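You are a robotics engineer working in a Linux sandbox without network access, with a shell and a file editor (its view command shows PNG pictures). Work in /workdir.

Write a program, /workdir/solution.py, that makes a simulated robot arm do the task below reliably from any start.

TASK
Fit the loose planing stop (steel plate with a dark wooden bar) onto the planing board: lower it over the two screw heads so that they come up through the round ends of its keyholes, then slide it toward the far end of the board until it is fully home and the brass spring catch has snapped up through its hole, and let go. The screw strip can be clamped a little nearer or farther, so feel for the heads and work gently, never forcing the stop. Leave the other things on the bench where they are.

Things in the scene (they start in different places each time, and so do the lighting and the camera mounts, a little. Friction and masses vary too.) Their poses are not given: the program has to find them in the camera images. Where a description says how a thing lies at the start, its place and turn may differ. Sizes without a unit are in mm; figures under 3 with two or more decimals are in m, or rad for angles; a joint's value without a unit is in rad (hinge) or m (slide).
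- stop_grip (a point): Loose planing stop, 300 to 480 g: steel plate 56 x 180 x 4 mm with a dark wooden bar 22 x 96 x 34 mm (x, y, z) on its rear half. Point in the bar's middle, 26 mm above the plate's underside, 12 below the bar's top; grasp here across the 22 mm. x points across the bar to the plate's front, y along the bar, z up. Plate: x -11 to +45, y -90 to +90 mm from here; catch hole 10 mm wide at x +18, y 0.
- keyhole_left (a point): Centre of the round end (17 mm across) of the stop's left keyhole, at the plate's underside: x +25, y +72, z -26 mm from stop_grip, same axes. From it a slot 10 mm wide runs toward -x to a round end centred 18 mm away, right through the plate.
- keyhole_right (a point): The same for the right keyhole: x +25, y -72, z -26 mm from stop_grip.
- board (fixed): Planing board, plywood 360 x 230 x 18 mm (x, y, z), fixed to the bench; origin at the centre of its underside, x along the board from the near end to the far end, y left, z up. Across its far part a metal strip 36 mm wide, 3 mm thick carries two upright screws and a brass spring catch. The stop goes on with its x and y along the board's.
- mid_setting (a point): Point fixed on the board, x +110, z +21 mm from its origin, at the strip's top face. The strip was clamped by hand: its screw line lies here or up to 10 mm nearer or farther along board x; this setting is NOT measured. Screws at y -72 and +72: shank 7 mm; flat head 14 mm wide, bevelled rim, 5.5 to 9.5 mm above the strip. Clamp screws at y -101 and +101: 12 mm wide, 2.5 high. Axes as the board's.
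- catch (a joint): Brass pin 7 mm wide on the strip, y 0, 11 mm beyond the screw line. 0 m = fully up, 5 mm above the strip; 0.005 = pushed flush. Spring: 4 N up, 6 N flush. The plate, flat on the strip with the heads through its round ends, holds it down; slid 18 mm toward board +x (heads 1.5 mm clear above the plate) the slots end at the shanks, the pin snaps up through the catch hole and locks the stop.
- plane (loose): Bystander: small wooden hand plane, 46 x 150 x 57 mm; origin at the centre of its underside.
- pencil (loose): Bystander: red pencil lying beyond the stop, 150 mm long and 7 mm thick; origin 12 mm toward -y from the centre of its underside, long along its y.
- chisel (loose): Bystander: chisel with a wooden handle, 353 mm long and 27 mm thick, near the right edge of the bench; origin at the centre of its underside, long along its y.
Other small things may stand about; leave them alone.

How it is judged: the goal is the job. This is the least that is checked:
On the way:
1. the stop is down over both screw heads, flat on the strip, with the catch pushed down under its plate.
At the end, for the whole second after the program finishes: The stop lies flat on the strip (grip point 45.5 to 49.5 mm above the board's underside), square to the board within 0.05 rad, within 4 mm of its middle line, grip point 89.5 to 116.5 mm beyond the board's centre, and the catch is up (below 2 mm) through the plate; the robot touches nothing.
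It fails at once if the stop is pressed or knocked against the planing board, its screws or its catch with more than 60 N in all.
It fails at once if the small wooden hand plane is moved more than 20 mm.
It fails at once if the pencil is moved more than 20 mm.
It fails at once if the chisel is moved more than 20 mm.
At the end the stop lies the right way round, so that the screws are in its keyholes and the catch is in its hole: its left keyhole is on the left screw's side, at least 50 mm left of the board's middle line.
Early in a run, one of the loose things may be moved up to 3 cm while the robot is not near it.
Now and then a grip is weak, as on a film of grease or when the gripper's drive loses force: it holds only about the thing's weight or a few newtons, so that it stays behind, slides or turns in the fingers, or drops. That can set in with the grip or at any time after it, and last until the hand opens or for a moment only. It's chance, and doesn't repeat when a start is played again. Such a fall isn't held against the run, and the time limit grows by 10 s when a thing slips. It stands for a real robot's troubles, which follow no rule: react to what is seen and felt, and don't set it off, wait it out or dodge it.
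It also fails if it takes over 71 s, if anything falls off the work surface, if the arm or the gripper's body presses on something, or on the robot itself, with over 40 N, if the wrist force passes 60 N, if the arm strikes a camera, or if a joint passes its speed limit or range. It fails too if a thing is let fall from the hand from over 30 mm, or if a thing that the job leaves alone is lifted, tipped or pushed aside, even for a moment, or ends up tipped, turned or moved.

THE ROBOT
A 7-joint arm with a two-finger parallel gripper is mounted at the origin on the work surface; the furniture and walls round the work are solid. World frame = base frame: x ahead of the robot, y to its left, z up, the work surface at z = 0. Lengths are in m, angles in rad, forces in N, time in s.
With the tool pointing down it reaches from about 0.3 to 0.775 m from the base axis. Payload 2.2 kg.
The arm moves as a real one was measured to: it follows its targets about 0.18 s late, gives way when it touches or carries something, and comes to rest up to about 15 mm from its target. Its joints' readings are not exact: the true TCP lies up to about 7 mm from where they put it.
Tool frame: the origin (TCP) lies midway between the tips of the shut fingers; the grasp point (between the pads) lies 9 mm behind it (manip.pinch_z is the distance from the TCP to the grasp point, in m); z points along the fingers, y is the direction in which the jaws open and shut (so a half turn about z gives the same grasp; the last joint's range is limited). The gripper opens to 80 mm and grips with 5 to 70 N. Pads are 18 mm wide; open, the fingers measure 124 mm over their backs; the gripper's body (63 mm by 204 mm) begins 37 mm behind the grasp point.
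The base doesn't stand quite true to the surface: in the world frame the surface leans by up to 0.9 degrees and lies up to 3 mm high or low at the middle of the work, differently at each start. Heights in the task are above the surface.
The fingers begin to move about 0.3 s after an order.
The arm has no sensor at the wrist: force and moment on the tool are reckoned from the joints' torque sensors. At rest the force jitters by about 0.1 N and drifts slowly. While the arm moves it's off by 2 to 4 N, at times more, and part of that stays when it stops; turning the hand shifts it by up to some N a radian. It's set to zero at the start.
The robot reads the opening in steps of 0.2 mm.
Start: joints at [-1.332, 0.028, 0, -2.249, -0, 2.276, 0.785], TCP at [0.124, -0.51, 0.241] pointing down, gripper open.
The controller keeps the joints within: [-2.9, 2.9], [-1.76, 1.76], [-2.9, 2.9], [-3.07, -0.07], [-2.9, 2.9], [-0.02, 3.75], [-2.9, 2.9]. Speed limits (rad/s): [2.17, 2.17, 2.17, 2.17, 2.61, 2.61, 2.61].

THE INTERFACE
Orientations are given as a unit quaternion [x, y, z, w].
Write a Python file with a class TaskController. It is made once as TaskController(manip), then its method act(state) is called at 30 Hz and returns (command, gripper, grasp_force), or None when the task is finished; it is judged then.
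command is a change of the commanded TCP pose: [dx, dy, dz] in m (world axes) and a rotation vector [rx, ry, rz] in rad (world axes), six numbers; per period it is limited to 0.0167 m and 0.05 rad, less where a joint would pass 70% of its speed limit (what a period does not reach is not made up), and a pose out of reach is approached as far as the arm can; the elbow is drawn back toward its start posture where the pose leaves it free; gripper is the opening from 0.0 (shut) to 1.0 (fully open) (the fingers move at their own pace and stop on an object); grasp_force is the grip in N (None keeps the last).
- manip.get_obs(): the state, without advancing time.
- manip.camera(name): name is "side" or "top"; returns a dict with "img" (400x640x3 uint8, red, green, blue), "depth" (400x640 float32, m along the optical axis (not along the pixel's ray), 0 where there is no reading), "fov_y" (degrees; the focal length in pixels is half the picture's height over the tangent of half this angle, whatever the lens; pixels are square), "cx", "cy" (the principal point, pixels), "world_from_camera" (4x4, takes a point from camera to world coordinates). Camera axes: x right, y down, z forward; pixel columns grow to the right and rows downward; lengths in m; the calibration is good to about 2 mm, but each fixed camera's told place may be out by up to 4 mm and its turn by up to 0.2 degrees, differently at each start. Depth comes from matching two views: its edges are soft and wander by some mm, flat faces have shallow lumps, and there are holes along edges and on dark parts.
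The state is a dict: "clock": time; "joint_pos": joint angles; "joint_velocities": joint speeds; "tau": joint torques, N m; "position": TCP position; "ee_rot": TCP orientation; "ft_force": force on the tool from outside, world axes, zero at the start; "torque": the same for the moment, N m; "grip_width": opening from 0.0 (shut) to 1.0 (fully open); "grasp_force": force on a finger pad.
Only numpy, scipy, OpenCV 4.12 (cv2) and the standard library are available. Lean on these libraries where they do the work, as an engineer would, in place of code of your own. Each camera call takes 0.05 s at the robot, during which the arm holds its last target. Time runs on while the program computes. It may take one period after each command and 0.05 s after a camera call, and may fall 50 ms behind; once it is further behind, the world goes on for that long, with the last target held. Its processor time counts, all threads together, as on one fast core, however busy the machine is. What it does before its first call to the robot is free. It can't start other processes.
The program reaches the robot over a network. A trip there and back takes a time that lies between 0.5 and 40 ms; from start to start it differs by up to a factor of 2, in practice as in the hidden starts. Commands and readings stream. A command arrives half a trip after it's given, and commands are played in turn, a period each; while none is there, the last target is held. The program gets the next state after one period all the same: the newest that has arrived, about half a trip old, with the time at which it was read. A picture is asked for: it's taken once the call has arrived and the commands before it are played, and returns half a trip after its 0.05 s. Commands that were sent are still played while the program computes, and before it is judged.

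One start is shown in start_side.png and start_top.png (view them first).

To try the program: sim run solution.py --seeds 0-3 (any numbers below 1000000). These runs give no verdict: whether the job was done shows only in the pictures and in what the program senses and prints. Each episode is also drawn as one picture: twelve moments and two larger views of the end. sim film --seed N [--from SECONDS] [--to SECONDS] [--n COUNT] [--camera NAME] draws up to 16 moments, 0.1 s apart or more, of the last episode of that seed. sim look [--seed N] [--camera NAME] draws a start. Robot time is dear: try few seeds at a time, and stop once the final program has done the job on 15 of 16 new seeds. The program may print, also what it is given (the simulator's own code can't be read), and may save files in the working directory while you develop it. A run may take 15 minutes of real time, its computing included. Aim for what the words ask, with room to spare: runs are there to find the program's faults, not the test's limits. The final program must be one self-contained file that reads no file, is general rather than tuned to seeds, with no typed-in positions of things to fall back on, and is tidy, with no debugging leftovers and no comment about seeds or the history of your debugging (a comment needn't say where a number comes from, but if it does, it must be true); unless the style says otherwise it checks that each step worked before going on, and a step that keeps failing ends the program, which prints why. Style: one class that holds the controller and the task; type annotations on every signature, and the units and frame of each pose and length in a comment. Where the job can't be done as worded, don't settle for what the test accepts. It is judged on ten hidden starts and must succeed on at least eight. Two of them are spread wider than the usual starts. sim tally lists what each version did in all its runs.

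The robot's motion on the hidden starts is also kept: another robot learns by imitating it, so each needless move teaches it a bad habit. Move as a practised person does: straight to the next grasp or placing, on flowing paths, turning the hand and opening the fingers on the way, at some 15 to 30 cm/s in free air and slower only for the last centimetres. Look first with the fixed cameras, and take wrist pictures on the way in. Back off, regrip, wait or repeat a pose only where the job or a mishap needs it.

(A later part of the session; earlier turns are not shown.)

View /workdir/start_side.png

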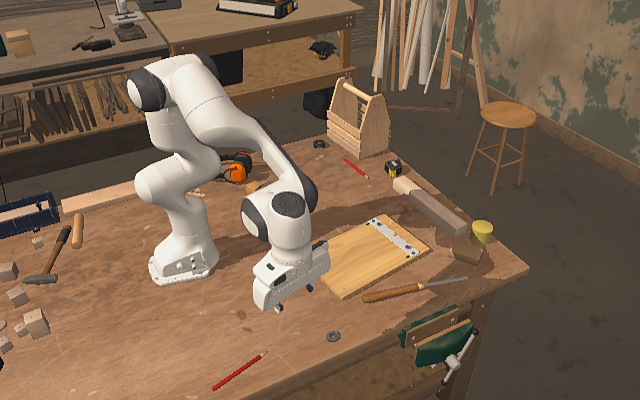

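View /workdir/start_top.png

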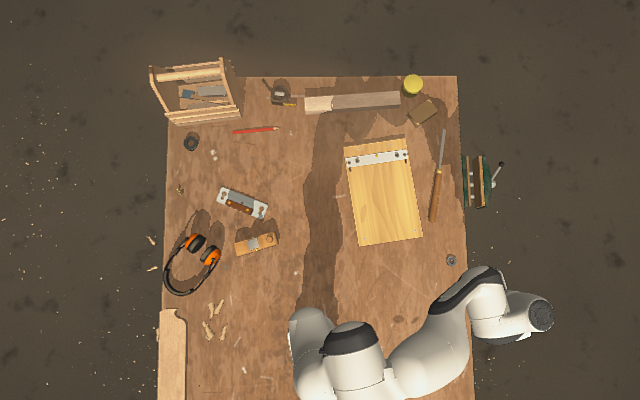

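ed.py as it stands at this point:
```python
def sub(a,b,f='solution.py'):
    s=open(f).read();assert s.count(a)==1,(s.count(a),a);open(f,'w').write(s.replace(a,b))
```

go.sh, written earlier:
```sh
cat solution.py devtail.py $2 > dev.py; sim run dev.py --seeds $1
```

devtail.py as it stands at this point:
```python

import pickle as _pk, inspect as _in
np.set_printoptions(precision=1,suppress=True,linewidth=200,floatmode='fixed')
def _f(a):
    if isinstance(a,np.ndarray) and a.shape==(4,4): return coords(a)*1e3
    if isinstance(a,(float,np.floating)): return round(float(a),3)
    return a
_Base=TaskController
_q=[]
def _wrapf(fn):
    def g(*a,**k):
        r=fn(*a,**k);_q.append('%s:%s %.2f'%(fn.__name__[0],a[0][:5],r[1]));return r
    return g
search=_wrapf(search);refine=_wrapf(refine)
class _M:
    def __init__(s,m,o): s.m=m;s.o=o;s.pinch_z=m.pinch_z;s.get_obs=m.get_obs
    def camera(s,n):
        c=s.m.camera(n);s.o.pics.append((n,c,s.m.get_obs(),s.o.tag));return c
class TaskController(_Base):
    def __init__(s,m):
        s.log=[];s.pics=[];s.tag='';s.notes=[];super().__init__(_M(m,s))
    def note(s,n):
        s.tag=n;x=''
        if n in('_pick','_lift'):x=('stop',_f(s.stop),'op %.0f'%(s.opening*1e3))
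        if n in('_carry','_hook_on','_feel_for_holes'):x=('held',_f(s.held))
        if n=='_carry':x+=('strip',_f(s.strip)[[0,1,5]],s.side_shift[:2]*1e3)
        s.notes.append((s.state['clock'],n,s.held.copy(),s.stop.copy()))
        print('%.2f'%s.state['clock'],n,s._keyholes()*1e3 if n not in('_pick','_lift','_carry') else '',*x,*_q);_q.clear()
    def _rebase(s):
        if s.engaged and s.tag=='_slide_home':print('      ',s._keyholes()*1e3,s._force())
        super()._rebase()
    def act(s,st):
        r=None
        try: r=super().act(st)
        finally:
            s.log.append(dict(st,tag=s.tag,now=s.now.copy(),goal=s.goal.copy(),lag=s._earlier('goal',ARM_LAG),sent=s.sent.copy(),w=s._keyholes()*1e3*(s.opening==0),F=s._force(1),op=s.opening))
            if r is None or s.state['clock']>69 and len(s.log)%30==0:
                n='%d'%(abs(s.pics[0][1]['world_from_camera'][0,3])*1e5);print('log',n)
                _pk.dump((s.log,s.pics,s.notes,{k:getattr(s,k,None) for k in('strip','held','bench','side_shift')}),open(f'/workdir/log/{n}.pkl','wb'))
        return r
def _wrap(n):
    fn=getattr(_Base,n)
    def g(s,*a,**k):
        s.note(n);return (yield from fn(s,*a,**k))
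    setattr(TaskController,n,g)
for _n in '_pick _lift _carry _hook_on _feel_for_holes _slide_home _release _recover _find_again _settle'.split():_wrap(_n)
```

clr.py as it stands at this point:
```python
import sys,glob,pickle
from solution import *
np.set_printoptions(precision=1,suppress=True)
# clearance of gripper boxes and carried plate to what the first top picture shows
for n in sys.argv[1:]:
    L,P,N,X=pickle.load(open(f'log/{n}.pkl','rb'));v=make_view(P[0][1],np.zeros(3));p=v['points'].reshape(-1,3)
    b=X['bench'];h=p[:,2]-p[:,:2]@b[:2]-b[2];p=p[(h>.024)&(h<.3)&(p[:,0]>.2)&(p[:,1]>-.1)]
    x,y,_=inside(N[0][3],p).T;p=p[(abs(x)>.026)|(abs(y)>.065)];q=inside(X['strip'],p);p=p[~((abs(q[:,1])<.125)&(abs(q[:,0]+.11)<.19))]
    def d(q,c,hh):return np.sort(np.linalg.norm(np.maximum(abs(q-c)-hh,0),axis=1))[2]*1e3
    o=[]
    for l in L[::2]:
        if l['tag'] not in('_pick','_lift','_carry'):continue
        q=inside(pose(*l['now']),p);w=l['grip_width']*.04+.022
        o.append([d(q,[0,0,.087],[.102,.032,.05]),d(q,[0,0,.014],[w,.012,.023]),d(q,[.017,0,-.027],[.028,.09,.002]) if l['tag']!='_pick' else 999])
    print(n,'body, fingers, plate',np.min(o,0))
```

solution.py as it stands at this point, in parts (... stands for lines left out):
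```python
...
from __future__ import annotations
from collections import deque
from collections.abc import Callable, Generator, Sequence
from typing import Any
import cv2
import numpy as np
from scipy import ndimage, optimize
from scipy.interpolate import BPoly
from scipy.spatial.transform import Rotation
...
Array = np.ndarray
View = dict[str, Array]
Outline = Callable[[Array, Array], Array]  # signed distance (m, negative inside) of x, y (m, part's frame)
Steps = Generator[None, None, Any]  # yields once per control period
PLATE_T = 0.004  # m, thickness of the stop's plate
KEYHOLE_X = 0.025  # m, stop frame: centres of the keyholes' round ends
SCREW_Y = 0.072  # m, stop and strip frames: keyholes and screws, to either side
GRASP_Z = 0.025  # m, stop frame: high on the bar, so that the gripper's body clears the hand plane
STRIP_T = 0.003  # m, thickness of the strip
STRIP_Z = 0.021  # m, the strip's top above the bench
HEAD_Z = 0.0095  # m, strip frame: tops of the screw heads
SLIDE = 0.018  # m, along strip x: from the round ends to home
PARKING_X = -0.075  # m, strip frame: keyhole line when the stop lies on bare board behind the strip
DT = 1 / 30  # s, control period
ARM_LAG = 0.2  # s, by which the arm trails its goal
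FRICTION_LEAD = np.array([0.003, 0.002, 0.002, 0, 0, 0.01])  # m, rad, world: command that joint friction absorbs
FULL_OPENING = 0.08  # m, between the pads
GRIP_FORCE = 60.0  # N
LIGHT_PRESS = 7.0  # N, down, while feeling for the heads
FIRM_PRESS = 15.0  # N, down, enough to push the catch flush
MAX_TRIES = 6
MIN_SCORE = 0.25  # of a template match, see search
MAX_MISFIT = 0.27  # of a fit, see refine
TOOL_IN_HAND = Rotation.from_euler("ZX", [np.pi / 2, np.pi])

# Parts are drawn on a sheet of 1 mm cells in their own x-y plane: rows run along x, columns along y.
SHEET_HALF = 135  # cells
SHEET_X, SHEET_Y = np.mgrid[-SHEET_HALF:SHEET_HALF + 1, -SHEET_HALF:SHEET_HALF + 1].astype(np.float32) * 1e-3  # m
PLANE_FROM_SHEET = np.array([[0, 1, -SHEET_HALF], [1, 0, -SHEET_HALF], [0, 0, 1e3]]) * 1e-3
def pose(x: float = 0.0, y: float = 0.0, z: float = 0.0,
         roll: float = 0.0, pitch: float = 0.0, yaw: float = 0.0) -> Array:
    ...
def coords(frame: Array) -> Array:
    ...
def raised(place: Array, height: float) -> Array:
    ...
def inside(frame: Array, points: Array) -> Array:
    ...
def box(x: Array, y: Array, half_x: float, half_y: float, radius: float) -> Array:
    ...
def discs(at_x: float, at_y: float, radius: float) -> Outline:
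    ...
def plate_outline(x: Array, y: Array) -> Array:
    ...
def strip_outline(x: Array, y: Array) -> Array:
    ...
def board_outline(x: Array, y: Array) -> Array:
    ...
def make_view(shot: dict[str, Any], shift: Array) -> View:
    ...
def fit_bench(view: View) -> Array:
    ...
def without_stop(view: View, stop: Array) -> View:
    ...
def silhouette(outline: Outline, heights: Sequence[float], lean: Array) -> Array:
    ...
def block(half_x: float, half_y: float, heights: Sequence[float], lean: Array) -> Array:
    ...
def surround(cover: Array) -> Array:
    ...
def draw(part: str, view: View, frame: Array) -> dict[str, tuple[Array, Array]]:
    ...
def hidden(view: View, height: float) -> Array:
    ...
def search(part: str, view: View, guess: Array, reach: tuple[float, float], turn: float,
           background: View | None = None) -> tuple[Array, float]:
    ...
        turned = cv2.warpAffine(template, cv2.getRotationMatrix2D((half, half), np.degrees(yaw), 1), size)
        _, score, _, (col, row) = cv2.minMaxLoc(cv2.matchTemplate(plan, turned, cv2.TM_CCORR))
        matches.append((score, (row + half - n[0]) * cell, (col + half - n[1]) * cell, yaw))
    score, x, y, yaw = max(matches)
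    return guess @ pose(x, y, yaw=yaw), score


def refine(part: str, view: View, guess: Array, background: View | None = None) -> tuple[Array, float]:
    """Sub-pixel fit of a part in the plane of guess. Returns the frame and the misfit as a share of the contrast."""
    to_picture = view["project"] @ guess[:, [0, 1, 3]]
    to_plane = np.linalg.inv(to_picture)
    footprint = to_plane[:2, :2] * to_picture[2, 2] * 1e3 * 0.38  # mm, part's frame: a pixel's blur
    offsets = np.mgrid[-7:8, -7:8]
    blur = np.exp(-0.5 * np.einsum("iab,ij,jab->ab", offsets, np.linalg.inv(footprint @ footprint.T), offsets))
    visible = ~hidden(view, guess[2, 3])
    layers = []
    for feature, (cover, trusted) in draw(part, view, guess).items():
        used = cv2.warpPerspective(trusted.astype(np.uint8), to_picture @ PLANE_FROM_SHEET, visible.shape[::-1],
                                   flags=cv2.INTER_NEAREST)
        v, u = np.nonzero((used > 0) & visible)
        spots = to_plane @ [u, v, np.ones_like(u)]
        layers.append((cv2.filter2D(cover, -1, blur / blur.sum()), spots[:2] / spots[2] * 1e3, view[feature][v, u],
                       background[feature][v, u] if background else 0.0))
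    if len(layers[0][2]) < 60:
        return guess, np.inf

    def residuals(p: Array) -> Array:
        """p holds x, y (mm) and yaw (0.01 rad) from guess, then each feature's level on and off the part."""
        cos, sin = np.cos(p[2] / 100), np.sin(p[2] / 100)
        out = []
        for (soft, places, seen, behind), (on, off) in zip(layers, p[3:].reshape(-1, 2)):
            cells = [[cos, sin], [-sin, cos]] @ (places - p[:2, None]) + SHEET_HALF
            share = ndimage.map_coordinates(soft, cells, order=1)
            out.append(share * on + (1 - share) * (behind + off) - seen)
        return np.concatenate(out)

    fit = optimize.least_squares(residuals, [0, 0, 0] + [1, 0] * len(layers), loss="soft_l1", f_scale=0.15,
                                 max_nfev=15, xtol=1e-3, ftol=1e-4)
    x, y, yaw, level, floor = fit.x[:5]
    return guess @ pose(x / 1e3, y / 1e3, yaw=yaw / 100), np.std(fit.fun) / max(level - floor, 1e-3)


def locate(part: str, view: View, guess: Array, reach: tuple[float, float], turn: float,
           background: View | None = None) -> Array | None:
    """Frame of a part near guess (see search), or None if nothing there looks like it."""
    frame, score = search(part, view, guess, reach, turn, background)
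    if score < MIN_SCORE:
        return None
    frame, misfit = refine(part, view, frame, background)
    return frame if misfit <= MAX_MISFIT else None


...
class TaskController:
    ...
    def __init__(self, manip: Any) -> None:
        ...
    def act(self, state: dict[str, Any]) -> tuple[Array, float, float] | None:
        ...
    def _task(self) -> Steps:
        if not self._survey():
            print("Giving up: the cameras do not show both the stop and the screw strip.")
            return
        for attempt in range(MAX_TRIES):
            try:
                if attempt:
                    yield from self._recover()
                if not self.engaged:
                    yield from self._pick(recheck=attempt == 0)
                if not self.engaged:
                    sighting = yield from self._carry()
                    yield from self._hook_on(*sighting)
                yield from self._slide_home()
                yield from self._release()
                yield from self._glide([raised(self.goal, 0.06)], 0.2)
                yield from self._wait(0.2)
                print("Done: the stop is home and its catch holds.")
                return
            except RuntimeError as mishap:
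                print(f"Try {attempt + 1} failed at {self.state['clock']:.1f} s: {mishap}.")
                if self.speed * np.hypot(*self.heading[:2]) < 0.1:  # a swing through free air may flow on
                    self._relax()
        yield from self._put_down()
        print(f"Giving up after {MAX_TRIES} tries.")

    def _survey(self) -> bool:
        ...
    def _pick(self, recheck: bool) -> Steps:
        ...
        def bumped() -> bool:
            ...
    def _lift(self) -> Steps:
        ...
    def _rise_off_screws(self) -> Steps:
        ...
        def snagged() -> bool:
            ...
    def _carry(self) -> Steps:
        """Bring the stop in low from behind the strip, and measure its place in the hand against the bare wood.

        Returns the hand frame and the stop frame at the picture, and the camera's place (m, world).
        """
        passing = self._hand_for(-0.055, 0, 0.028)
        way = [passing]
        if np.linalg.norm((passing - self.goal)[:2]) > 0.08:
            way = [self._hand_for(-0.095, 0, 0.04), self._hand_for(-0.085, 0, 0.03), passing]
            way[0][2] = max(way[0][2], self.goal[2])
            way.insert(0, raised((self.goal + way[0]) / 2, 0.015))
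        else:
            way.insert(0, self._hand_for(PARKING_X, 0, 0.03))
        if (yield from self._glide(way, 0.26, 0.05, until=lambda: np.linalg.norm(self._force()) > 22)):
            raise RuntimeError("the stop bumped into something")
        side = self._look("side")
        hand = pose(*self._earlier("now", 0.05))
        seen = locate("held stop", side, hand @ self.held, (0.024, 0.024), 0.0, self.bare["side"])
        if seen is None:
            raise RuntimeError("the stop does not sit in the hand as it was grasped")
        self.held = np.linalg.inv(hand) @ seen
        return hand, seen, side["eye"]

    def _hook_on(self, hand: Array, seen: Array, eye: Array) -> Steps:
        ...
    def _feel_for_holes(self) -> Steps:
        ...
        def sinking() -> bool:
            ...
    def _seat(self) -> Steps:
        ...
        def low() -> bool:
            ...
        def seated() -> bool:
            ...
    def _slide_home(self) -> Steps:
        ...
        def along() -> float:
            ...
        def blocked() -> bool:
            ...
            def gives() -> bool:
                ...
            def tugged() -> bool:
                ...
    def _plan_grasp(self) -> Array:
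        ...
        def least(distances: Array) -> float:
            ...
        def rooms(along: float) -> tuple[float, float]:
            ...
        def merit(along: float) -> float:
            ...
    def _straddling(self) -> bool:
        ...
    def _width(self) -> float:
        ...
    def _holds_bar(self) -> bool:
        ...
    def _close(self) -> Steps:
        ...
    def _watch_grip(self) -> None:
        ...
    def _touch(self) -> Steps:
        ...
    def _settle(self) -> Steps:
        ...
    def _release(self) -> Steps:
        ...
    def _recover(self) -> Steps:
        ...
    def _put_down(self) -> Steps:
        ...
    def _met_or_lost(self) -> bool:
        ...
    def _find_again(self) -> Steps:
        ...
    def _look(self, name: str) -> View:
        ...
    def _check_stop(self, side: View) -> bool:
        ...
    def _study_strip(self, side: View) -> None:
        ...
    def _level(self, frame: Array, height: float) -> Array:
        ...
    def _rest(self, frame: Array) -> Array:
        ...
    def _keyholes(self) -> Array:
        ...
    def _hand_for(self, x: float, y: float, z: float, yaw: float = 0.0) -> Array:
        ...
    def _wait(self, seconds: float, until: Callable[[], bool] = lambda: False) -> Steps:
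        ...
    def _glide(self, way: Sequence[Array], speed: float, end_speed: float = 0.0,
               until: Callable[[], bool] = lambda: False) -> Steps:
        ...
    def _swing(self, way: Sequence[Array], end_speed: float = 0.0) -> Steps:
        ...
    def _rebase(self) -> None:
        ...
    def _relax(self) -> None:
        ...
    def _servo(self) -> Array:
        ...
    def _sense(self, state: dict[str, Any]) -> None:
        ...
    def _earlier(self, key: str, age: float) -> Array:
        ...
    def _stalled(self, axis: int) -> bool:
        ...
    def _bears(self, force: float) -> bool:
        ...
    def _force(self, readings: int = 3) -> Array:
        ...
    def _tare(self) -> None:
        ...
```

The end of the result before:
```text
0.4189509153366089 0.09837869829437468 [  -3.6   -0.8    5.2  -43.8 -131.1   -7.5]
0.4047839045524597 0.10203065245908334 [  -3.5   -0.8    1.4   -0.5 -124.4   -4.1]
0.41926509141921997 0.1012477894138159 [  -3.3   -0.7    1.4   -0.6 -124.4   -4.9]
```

```bash
cd /workdir; sed -i 's/_hook_on _feel_for_holes/_hook_on _feel_for_holes _seat/' devtail.py; cat >> f2.py <<'E'
F2[27299]=('_slide_home',(0,0,0))
class TaskController(TaskController):
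    done=False
    def _slide_home(s):
        if not s.done and int(abs(s.pics[0][1]['world_from_camera'][0,3])*1e5)==27299:
            s.done=True;s.engaged=False;s._relax();s.gripping=False;yield from s._release();s.stop=s._rest(pose(*s.now)@s.held);raise RuntimeError('injected: left on the screws')
        yield from super()._slide_home()
E
sh go.sh 6-8 f2.py | cut -c1-170
```

```text
seed 6: ran (39.97 s, 0.34 s of it while the program computed)
  peaks (forces smoothed over 0.04 s; joint_speed as a share of its limit): {'wrist_N': 22.25, 'joint_speed': 0.29}
  printed:
    0.15 _pick  stop [500.1 320.6   5.6  -2.8   9.8 -69.0] op 80 s:strip 0.81 r:strip 0.15 s:stop 0.78 r:stop 0.08 s:strip 0.86 r:strip 0.14
    5.91 _lift  stop [527.1 322.2   5.3  -2.8   9.8 -75.6] op 0 s:stop 0.76 r:stop 0.11 s:strip 0.87 r:strip 0.14 r:strip 0.14
    6.28 _carry  held [  0.0  -0.5 -24.5   3.5   0.0   0.0] strip [ 565.6 -210.5  -78.1] [-3.3 -2.8]
    8.79 _hook_on [-67.0   1.7  26.6  -5.9   2.0  -5.6] held [ -0.7   1.2 -24.4   3.5   0.0  -3.3] s:held  0.51 r:held  0.11
    10.12 _feel_for_holes [-9.5 -2.4  9.5  0.1  2.7 10.9] held [ -2.1  -1.5 -21.9   3.5   0.0  -3.3]
    11.06 _seat [-0.5  1.1  6.3  1.8 -7.7 -1.6]
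    11.69 _release [-0.3  1.5 -0.3  4.2 -1.5 -1.8]
    Try 1 failed at 12.2 s: injected: left on the screws.
    12.19 _recover [-1.2  2.3  0.0  9.1  2.6 -2.8]
    12.19 _release [-1.2  2.3  0.0  9.1  2.6 -2.8]
    12.83 _find_again [ 2.1  2.4 37.3 15.3  3.7 -3.2] s:held  0.31 r:held  0.13
    15.22 _pick  stop [ 544.4 -209.0   27.6   -2.8    9.8  -76.8] op 42 s:stop 0.39 r:stop 0.09 r:stop 0.09
    18.85 _lift  stop [ 544.4 -209.0   27.6   -2.8    9.8  -76.8] op 0
    20.18 _carry  held [  0.0   0.4 -26.1  -3.5   0.0   0.0] strip [ 565.6 -210.5  -78.1] [-3.3 -2.8]
    20.80 _hook_on [-56.5   3.2  27.4   3.1  13.1  43.1] held [ -1.8   2.3 -26.1  -3.5   0.0  51.8] s:held  0.37 r:held  0.13
    22.27 _feel_for_holes [-11.3  -3.7   9.4   3.7   2.9   0.7] held [ -4.0  -1.9 -22.0  -3.5   0.0  51.8]
    22.90 _seat [-6.2 -0.1  6.5  1.7 -4.1 -2.2]
    Try 2 failed at 30.5 s: the plate hangs on a head.
    30.47 _recover [ 2.0 -0.9  5.4 -5.9 -6.1 -1.9]
    31.13 _release [ 2.0 -0.8  5.4 -5.7 -5.9 -0.6]
    31.71 _pick  stop [ 552.0 -206.9   27.6   -2.8    9.8 -161.3] op 42 s:held  0.30 r:held  0.15
    32.71 _lift  stop [ 552.0 -206.9   27.6   -2.8    9.8 -161.3] op 0
    33.17 _settle [ 12.0   0.5   0.7   1.4   2.6 -79.5]
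    FAULT ('_slide_home', (0, 0, 0))
    35.08 _slide_home [ 13.7  -0.0  -0.3  -0.2  -3.0 -80.6]
           [ 22.1   0.1  -1.1  -3.7  13.3 -16.8] [-9.6  2.9 17.5]
           [ 18.1   0.0  -0.1 -11.6 -18.7 -12.7] [ 8.8 -1.2  4.7]
    37.11 _release [ 21.0  -0.6  -0.6  -6.2   2.6 -12.2]
    Done: the stop is home and its catch holds.
    log 27299
seed 7: ran (18.38 s, 0.26 s of it while the program computed)
  peaks (forces smoothed over 0.04 s; joint_speed as a share of its limit): {'wrist_N': 17.71, 'joint_speed': 0.28}
  printed:
    0.16 _pick  stop [408.9 243.8   5.0  10.8 -10.8  30.1] op 80 s:strip 0.81 r:strip 0.14 s:stop 0.74 r:stop 0.11 s:strip 0.83 r:strip 0.18
    5.53 _lift  stop [396.8 237.6   4.8  10.8 -10.8  40.5] op 0 s:stop 0.70 r:stop 0.14 s:strip 0.83 r:strip 0.18 r:strip 0.18
    6.13 _carry  held [  0.0 -27.3 -25.0   7.9   0.0   0.0] strip [ 666.1 -226.5 -163.1] [ 5.1 -3.2]
    8.52 _hook_on [-65.3   0.5  25.3 -12.7   1.8 -18.4] held [ -1.0 -25.5 -25.0   7.9   0.0   2.7] s:held  0.59 r:held  0.12
    FAULT ('_feel_for_holes', (0, 0.005, 0))
    9.62 _feel_for_holes [-5.5  6.9  9.5  1.9 -3.6 -9.0] held [ -0.3 -18.8 -26.4   7.9   0.0   2.7]
    12.22 _seat [0.1 4.3 4.9 6.1 4.9 2.6]
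    13.22 _slide_home [-0.9  4.6 -1.9  3.8  2.9  2.7]
           [20.7  3.9 -0.1  1.8 10.2  2.9] [-10.0  -0.0  17.9]
           [ 17.0   4.5   0.6  -1.5 -19.7   2.3] [ 8.5 -4.1  6.6]
    15.48 _release [19.1  5.0  0.2  2.1  7.1  4.4]
    Done: the stop is home and its catch holds.
    log 26336
seed 8: ran (21.54 s, 0.29 s of it while the program computed)
  peaks (forces smoothed over 0.04 s; joint_speed as a share of its limit): {'wrist_N': 18.66, 'joint_speed': 0.33}
  printed:
    0.17 _pick  stop [537.0 282.2   4.0  -0.2  11.9 172.8] op 80 s:strip 0.77 r:strip 0.16 s:stop 0.77 r:stop 0.08 s:strip 0.81 r:strip 0.17
    5.85 _lift  stop [552.2 281.7   3.8  -0.2  11.9 173.7] op 0 s:stop 0.69 r:stop 0.10 s:strip 0.81 r:strip 0.16 r:strip 0.16
    Try 1 failed at 6.0 s: the grip is weak.
    6.02 _recover [ 90.5 317.8 -20.9   2.0  -1.9  -1.5]
    6.55 _release [ 90.6 318.0 -21.9   0.1  -5.5  -0.9]
    7.17 _pick  stop [548.1 281.6   3.8  -0.2  11.9 173.0] op 42 s:held  0.47 r:held  0.10
    8.18 _lift  stop [548.1 281.6   3.8  -0.2  11.9 173.0] op 0
    8.54 _carry  held [  0.0   0.1 -25.6   0.7   0.0   0.0] strip [545.5 -41.8 175.1] [-0.8  6.3]
    10.40 _hook_on [-77.5   2.3  29.7  -1.5   7.7  10.1] held [ -5.6   3.4 -25.6   0.7   0.0  10.1] s:held  0.47 r:held  0.10
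    FAULT ('_feel_for_holes', (0, 0, 0, 0, 0, 0.04))
    11.73 _feel_for_holes [-9.6  0.6  9.5 -0.1  1.6 43.6] held [ -6.1   2.7 -24.9   0.7   0.0  50.1]
    13.37 _seat [ 4.0 -0.7  6.4  2.0  0.4 -3.5]
    16.53 _slide_home [-2.9  0.9  1.6  8.1 -2.4 19.2]
           [18.2  0.4 -1.1 14.2 12.0 27.5] [-11.5  -1.9  16.2]
           [ 15.5  -0.3  -1.1   4.3 -17.2  27.7] [11.2  3.3  3.9]
    18.63 _release [16.2 -0.1 -1.2  7.7 -6.5 23.9]
    Done: the stop is home and its catch holds.
    log 25471
seed 6 drawn, picture: /workdir/pics/film_41_6.png
seed 7 drawn, picture: /workdir/pics/film_41_7.png
seed 8 drawn, picture: /workdir/pics/film_41_8.png
3 run
```

```bash
cd /workdir; python3 - <<'E'
from ed import sub
sub('''def refine(part: str, view: View, guess: Array, background: View | None = None) -> tuple[Array, float]:
    """Sub-pixel fit of a part in the plane of guess. Returns the frame and the misfit as a share of the contrast."""
''','''def refine(part: str, view: View, guess: Array, background: View | None = None,
           yaw_known: bool = False) -> tuple[Array, float]:
    """Sub-pixel fit of a part in the plane of guess. Returns the frame and the misfit as a share of the contrast.

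    With yaw_known, the yaw of guess counts as evidence too.
    """
''')
sub('''        out = []
        for (soft''','''        out = [np.full(40, 0.1 * p[2])] if yaw_known else []
        for (soft''')
sub('''           background: View | None = None) -> Array | None:''','''           background: View | None = None, yaw_known: bool = False) -> Array | None:''')
sub("refine(part, view, frame, background)","refine(part, view, frame, background, yaw_known)")
sub('''0.0, self.bare["side"])''','''0.0, self.bare["side"], yaw_known=True)''')
sub('''        way = [passing]
        if np.linalg.norm((passing - self.goal)[:2]) > 0.08:
            way = [self._hand_for(-0.095, 0, 0.04), self._hand_for(-0.085, 0, 0.03), passing]
            way[0][2] = max(way[0][2], self.goal[2])
            way.insert(0, raised((self.goal + way[0]) / 2, 0.015))
        else:
            way.insert(0, self._hand_for(PARKING_X, 0, 0.03))
        if (yield from self._glide(way, 0.26, 0.05, until=lambda: np.linalg.norm(self._force()) > 22)):
            raise RuntimeError("the stop bumped into something")
''','''        if np.linalg.norm((passing - self.goal)[:2]) > 0.08:
            behind = self._hand_for(-0.095, 0, 0.04)
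            behind[2] = max(behind[2], self.goal[2])
            ways = [[raised((self.goal + behind) / 2, 0.015), behind, self._hand_for(-0.085, 0, 0.03), passing]]
        else:
            ways = [[self._hand_for(PARKING_X, 0, 0.032)], [passing]]
        for way in ways:
            if (yield from self._glide(way, 0.26, 0.05, until=lambda: np.linalg.norm(self._force()) > 22)):
                raise RuntimeError("the stop bumped into something")
''')
E
sh go.sh 100-107 > r1.txt; grep -vE "_pick|_lift|_carry|drawn" r1.txt | cut -c1-170
```

```text
seed 100: ran (15.62 s, 0.45 s of it while the program computed)
  peaks (forces smoothed over 0.04 s; joint_speed as a share of its limit): {'wrist_N': 17.94, 'joint_speed': 0.25}
  printed:
    7.96 _hook_on [-72.3   3.0  28.7  -6.6  -2.0  -6.3] held [ -5.5   3.7 -25.4   4.0   0.0   0.1] s:held  0.53 r:held  0.10
    9.19 _feel_for_holes [-8.9 -2.2  9.5 -1.8  2.2  1.6] held [ -6.2   1.4 -23.4   4.0   0.0   0.1]
    9.96 _seat [-1.9  0.6  6.2  2.4 -3.3  5.2]
    10.59 _slide_home [-1.5  0.8 -0.3  4.0 -0.7  3.2]
           [18.8  0.1 -0.1  6.8  8.9 -2.7] [-6.7  2.2 16.8]
           [ 15.0   0.7   0.5   4.6 -17.5  -3.6] [ 7.2 -3.9  6.7]
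    12.76 _release [17.4  1.1  0.3  8.6  7.4 -7.3]
    Done: the stop is home and its catch holds.
    log 25266
seed 101: ran (16.59 s, 0.3 s of it while the program computed)
  peaks (forces smoothed over 0.04 s; joint_speed as a share of its limit): {'wrist_N': 18.96, 'joint_speed': 0.25}
  printed:
    8.72 _hook_on [-68.6   0.5  25.7 -10.7   3.8 -18.9] held [ -2.5   2.3 -24.4   7.1   0.0   0.0] s:held  0.50 r:held  0.10
    9.86 _feel_for_holes [-6.9 -0.5  9.5 -1.0 -1.2  5.9] held [ -2.4   2.5 -24.6   7.1   0.0   0.0]
    10.66 _seat [-0.5  0.6  5.7  0.9 -3.7 -0.3]
    11.43 _slide_home [-0.3  1.0 -0.5  2.4 -0.1 -0.3]
           [19.5  0.5 -0.5  8.1 14.6 -4.4] [-10.6   0.8  16.9]
           [ 15.9  -0.5  -0.0  -3.7 -17.7  -6.3] [8.6 0.7 5.0]
    13.69 _release [17.9  1.5 -0.3  5.8  1.6 -6.5]
    Done: the stop is home and its catch holds.
    log 23056
seed 102: ran (15.34 s, 0.21 s of it while the program computed)
  peaks (forces smoothed over 0.04 s; joint_speed as a share of its limit): {'wrist_N': 16.9, 'joint_speed': 0.24}
  printed:
    7.82 _hook_on [-64.2  10.3  28.6  -6.2  -0.4  -3.1] held [ -0.7  10.2 -23.3   1.9   0.0   0.5] s:held  0.42 r:held  0.14
    8.95 _feel_for_holes [-7.2  0.7  9.5 -2.6  0.9  2.8] held [ -0.3  11.0 -24.1   1.9   0.0   0.5]
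    9.75 _seat [-0.6  0.7  5.3 -1.7 -2.3  4.6]
    10.28 _slide_home [-0.0  0.7 -0.1 -0.1 -0.3  3.1]
           [19.6  0.6  0.2  4.5 13.0  7.3] [-10.2   2.6  16.9]
           [ 15.7   0.9   0.7  -3.8 -18.4   6.3] [ 7.3 -0.9  3.0]
    12.48 _release [18.1  0.5  0.2  1.5  1.0  6.5]
    Done: the stop is home and its catch holds.
    log 27615
seed 103: ran (19.29 s, 0.39 s of it while the program computed)
  peaks (forces smoothed over 0.04 s; joint_speed as a share of its limit): {'wrist_N': 18.29, 'joint_speed': 0.29}
  printed:
    7.61 _hook_on [-67.2   4.0  26.4  -8.2   2.0  -1.5] held [ -3.1   3.8 -25.6   9.6   0.0  -0.2] s:held  0.45 r:held  0.13
    Try 1 failed at 7.6 s: the grip is weak.
    7.64 _recover [-64.4   3.3  25.9  -7.9   1.5   0.3]
    9.01 _release [-76.2   0.6   2.8  -5.7  -8.2   7.5]
    11.50 _hook_on [-70.0   3.0  27.6   6.7   1.4   9.1] held [ -1.4  -0.9 -23.8   2.2   0.0   3.3] s:held  0.44 r:held  0.11
    12.90 _feel_for_holes [-7.7  0.4  9.5  6.5 -4.7 -4.0] held [ -1.4  -0.9 -23.8   2.2   0.0   3.3]
    13.67 _seat [-0.4  0.5  6.5  3.5 -7.0  1.1]
    14.33 _slide_home [-0.0  2.0 -0.0  7.0 -0.7 -0.3]
           [20.5  1.2  0.1  3.6  6.6 -3.6] [-10.3  -2.1  15.7]
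           [16.5 -0.3  0.4 -9.0 -9.2 -8.7] [9.0 1.5 6.7]
    16.43 _release [18.7  1.7  0.3 -0.4  4.8 -4.0]
    Done: the stop is home and its catch holds.
    log 24751
seed 104: ran (16.59 s, 0.23 s of it while the program computed)
  peaks (forces smoothed over 0.04 s; joint_speed as a share of its limit): {'wrist_N': 16.4, 'joint_speed': 0.25}
  printed:
    8.75 _hook_on [-72.8   3.2  26.2  -9.2   3.7  -9.2] held [ -7.8   4.1 -24.7   8.6   0.0  -1.1] s:held  0.52 r:held  0.11
    10.08 _feel_for_holes [-7.3  0.5  9.5  4.7  1.3  3.5] held [ -8.0   3.5 -24.2   8.6   0.0  -1.1]
    10.92 _seat [-0.1  0.1  6.1  5.9 -5.0  0.3]
    11.62 _slide_home [ 0.2  0.9 -0.6  7.1  1.1 -0.7]
           [20.0  0.2  0.2 -0.4  4.3  2.7] [-7.2  3.3 17.7]
           [ 16.3   0.3   0.4  -2.2 -13.6   0.1] [ 9.1 -2.6  4.6]
    13.68 _release [18.2  1.2  0.5  0.4  7.6 -1.1]
    Done: the stop is home and its catch holds.
    log 25790
seed 105: ran (18.3 s, 0.22 s of it while the program computed)
  peaks (forces smoothed over 0.04 s; joint_speed as a share of its limit): {'wrist_N': 16.57, 'joint_speed': 0.24}
  printed:
    Try 1 failed at 5.9 s: the grip is weak.
    5.88 _recover [-57.6 455.0 -20.8   2.2  -2.7 -39.8]
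    6.41 _release [-57.8 455.5 -21.7  -1.4  -3.6 -29.7]
    10.53 _hook_on [-70.3   1.7  26.7  -7.5   4.3  -2.0] held [ -0.9   4.0 -25.1  -2.2   0.0  -0.8] s:held  0.51 r:held  0.11
    11.66 _feel_for_holes [-8.7  0.6  9.5 -1.7 -0.1 13.7] held [ -0.3   5.0 -26.1  -2.2   0.0  -0.8]
    12.36 _seat [-0.2  0.6  6.2 -1.4 -6.2  0.6]
    13.03 _slide_home [-0.1  1.2 -0.4  3.7 -1.5 -1.7]
           [19.3  0.5  0.0  9.0  7.2 -7.0] [-7.6  2.3 17.7]
           [ 16.3   0.2   0.6   1.9 -16.3  -7.3] [ 7.2 -0.6  6.0]
    15.39 _release [17.7  1.7  0.4 11.0 15.0 -9.6]
    Done: the stop is home and its catch holds.
    log 26800
seed 106: ran (15.66 s, 0.33 s of it while the program computed)
  peaks (forces smoothed over 0.04 s; joint_speed as a share of its limit): {'wrist_N': 17.64, 'joint_speed': 0.34}
  printed:
    7.76 _hook_on [-74.3   4.3  27.9  -2.1   5.7  -3.8] held [ -6.2   4.0 -25.0   3.9   0.0  -0.8] s:held  0.51 r:held  0.11
    9.12 _feel_for_holes [-8.3 -1.1  9.5  0.9 -1.0 10.9] held [ -7.0   2.7 -23.8   3.9   0.0  -0.8]
    10.03 _seat [-0.3  0.1  5.2 -2.7 -4.0 -0.7]
    10.59 _slide_home [-0.1  0.4 -0.3 -0.9  0.3 -1.8]
           [19.8 -0.6  0.2 -5.0  7.7  2.3] [-7.2 -0.1 16.4]
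           [ 16.0  -0.3   0.6  -9.2 -16.2  -3.6] [ 7.6 -2.5  5.4]
    12.76 _release [18.3  0.6  0.3 -3.8  6.6 -1.1]
    Done: the stop is home and its catch holds.
    log 22408
seed 107: ran (15.55 s, 0.29 s of it while the program computed)
  peaks (forces smoothed over 0.04 s; joint_speed as a share of its limit): {'wrist_N': 16.25, 'joint_speed': 0.35}
  printed:
    8.02 _hook_on [-69.4   4.7  27.6   0.8   7.3  -8.4] held [ -1.9   3.0 -24.8   3.9   0.0   1.8] s:held  0.48 r:held  0.10
    9.32 _feel_for_holes [-9.0 -1.7  9.5  0.4  0.2  5.0] held [ -3.1   1.3 -22.9   3.9   0.0   1.8]
    10.15 _seat [-1.0  0.8  5.5 -0.8 -3.6 -0.3]
    10.65 _slide_home [-0.4  1.1  0.1  0.5 -0.6  0.2]
           [18.7  0.7  0.1  2.8  5.0 -3.7] [-7.5 -1.6 19.3]
           [ 15.1  -1.6   0.5  -4.9 -11.7 -10.2] [8.5 2.4 4.1]
    12.65 _release [17.0  0.5  0.2  3.3  5.3 -7.2]
    Done: the stop is home and its catch holds.
    log 25597
8 run
```

```bash
cd /workdir; python3 - <<'E'
from ed import sub
sub("return frame if misfit <= MAX_MISFIT else None","return frame if score > SURE_SCORE or misfit <= MAX_MISFIT else None")
sub("MIN_SCORE = 0.25  # of a template match, see search","MIN_SCORE, SURE_SCORE = 0.25, 0.65  # of a template match, see search")
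sub("if not self._survey():","if not any(self._survey() for _ in range(3)):")
E
cat > t4.py <<'E'
import pickle,re
from solution import *
np.set_printoptions(precision=1,suppress=True)
ids=re.findall(r'log (\d+)',open('r1.txt').read())+['24820','26336','28737']
for n in ids:
    L,P,N,X=pickle.load(open(f'log/{n}.pkl','rb'));o=[]
    for g in((1,1,1),(.5,.5,.5),(1.3,1.3,1.3),(1.1,1,.75),(.85,1,1.2)):
        class M:
            pinch_z=.0088
            def camera(s,k):c=P[k=='side'][1];return dict(c,img=np.clip(c['img']*np.array(g),0,255).astype('u1'))
            def get_obs(s):return P[0][2]
        c=TaskController(M());ok=c._survey();r=np.r_[c.stop[:2,3],c.strip[:2,3],c.side_shift[:2]]*1e3
        if g==(1,1,1):r0=r
        o.append('%s %.1f'%(ok,abs(r-r0).max()))
    print(n,o)
im=np.full((900,1400,3),255,'u1')
for k,n in enumerate(ids[:3]):
    L=pickle.load(open(f'log/{n}.pkl','rb'))[0];t=np.array([l['clock'] for l in L]);p=np.array([l['now'][:3] for l in L]);v=np.linalg.norm(np.gradient(p,t,axis=0),axis=1)
    for y,col in((v,(0,0,255)),(p[:,2],(255,0,0))):cv2.polylines(im,[np.c_[t*90,290+k*300-y*750].astype('i')],False,col,2)
    for h in(0,.1,.2,.3):cv2.line(im,(0,int(290+k*300-h*750)),(1400,int(290+k*300-h*750)),(200,200,200))
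cv2.imwrite('a.png',im)
E
python3 t4.py; grep -E "_pick|_lift" r1.txt | cut -c1-70; python3 clr.py $(grep -oP 'log \K\d+' r1.txt) 24820 26336
```

View /workdir/a.png

```text
25266 ['True 0.0', 'True 0.3', 'True 1.9', 'True 0.8', 'True 0.3']
23056 ['True 0.0', 'True 0.4', 'True 0.6', 'True 1.8', 'True 0.2']
27615 ['True 0.0', 'True 0.7', 'True 1.5', 'True 1.3', 'True 0.7']
24751 ['True 0.0', 'True 0.5', 'True 1.1', 'True 0.7', 'True 1.3']
25790 ['True 0.0', 'True 0.2', 'True 0.5', 'True 0.7', 'True 0.2']
26800 ['True 0.0', 'True 0.9', 'True 1.0', 'True 0.2', 'True 0.6']
22408 ['True 0.0', 'True 0.2', 'True 0.3', 'True 0.5', 'True 0.7']
25597 ['True 0.0', 'True 0.7', 'True 0.4', 'True 0.6', 'True 0.7']
24820 ['True 0.0', 'True 1.1', 'True 1.5', 'True 0.9', 'True 0.8']
26336 ['True 0.0', 'True 0.8', 'True 0.5', 'True 0.4', 'True 0.4']
28737 ['True 0.0', 'True 0.3', 'True 0.3', 'True 0.5', 'True 0.3']
    0.15 _pick  stop [638.2 138.1   2.2  -7.1   3.6 235.2] op 80 s:str
    5.61 _lift  stop [638.2 138.1   2.2  -7.1   3.6 235.2] op 0 s:stop
    0.16 _pick  stop [472.9 281.6  -1.7  -8.7 -16.5 112.0] op 80 s:str
    5.78 _lift  stop [448.5 287.8  -2.2  -8.7 -16.5 122.0] op 0 s:stop
    0.14 _pick  stop [622.9 159.0   6.3  10.6  -1.0 -30.1] op 80 s:str
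    5.53 _lift  stop [598.5 150.5   6.2  10.6  -1.0 -39.2] op 0 s:stop
    0.15 _pick  stop [484.4 125.3   6.3   3.4  -7.9 151.5] op 80 s:str
    5.36 _lift  stop [468.3 116.3   6.2   3.4  -7.9 146.9] op 0 s:stop
    9.59 _pick  stop [ 478.8 -218.6   23.1    3.4   -7.9  225.7] op 42
    10.62 _lift  stop [ 478.8 -218.6   23.1    3.4   -7.9  225.7] op 0
    0.16 _pick  stop [473.2 270.2   3.5   4.3  14.9 155.9] op 80 s:str
    5.72 _lift  stop [454.2 258.1   3.7   4.3  14.9 155.5] op 0 s:stop
    0.17 _pick  stop [528.5 257.6   4.4   0.7   4.9 -22.4] op 80 s:str
    5.71 _lift  stop [538.5 280.1   4.4   0.7   4.9 -27.0] op 0 s:stop
    7.03 _pick  stop [540.0 280.8   4.4   0.7   4.9 -27.2] op 42 s:hel
    7.90 _lift  stop [540.0 280.8   4.4   0.7   4.9 -27.2] op 0
    0.15 _pick  stop [ 645.1  120.0    7.0    6.4   -5.6 -374.2] op 80
    5.61 _lift  stop [ 671.0  112.7    7.1    6.4   -5.6 -368.9] op 0 
    0.15 _pick  stop [623.8 183.6  -1.9  -8.0   4.6 220.6] op 80 s:str
    5.59 _lift  stop [623.8 183.6  -1.9  -8.0   4.6 220.6] op 0 s:stop
25266 body, fingers, plate [ 65.2 113.6  83.7]
23056 body, fingers, plate [20.  39.8 82.4]
27615 body, fingers, plate [ 97.  128.5 118.8]
24751 body, fingers, plate [36.8 56.4 61.2]
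25790 body, fingers, plate [ 35.1  76.8 104.3]
26800 body, fingers, plate [ 97.7 138.6  92.7]
22408 body, fingers, plate [35.3 75.8 56.6]
25597 body, fingers, plate [ 49.7 112.1 104.7]
24820 body, fingers, plate [ 9.1 48.6 64.5]
26336 body, fingers, plate [19.3  5.4 37.3]
```

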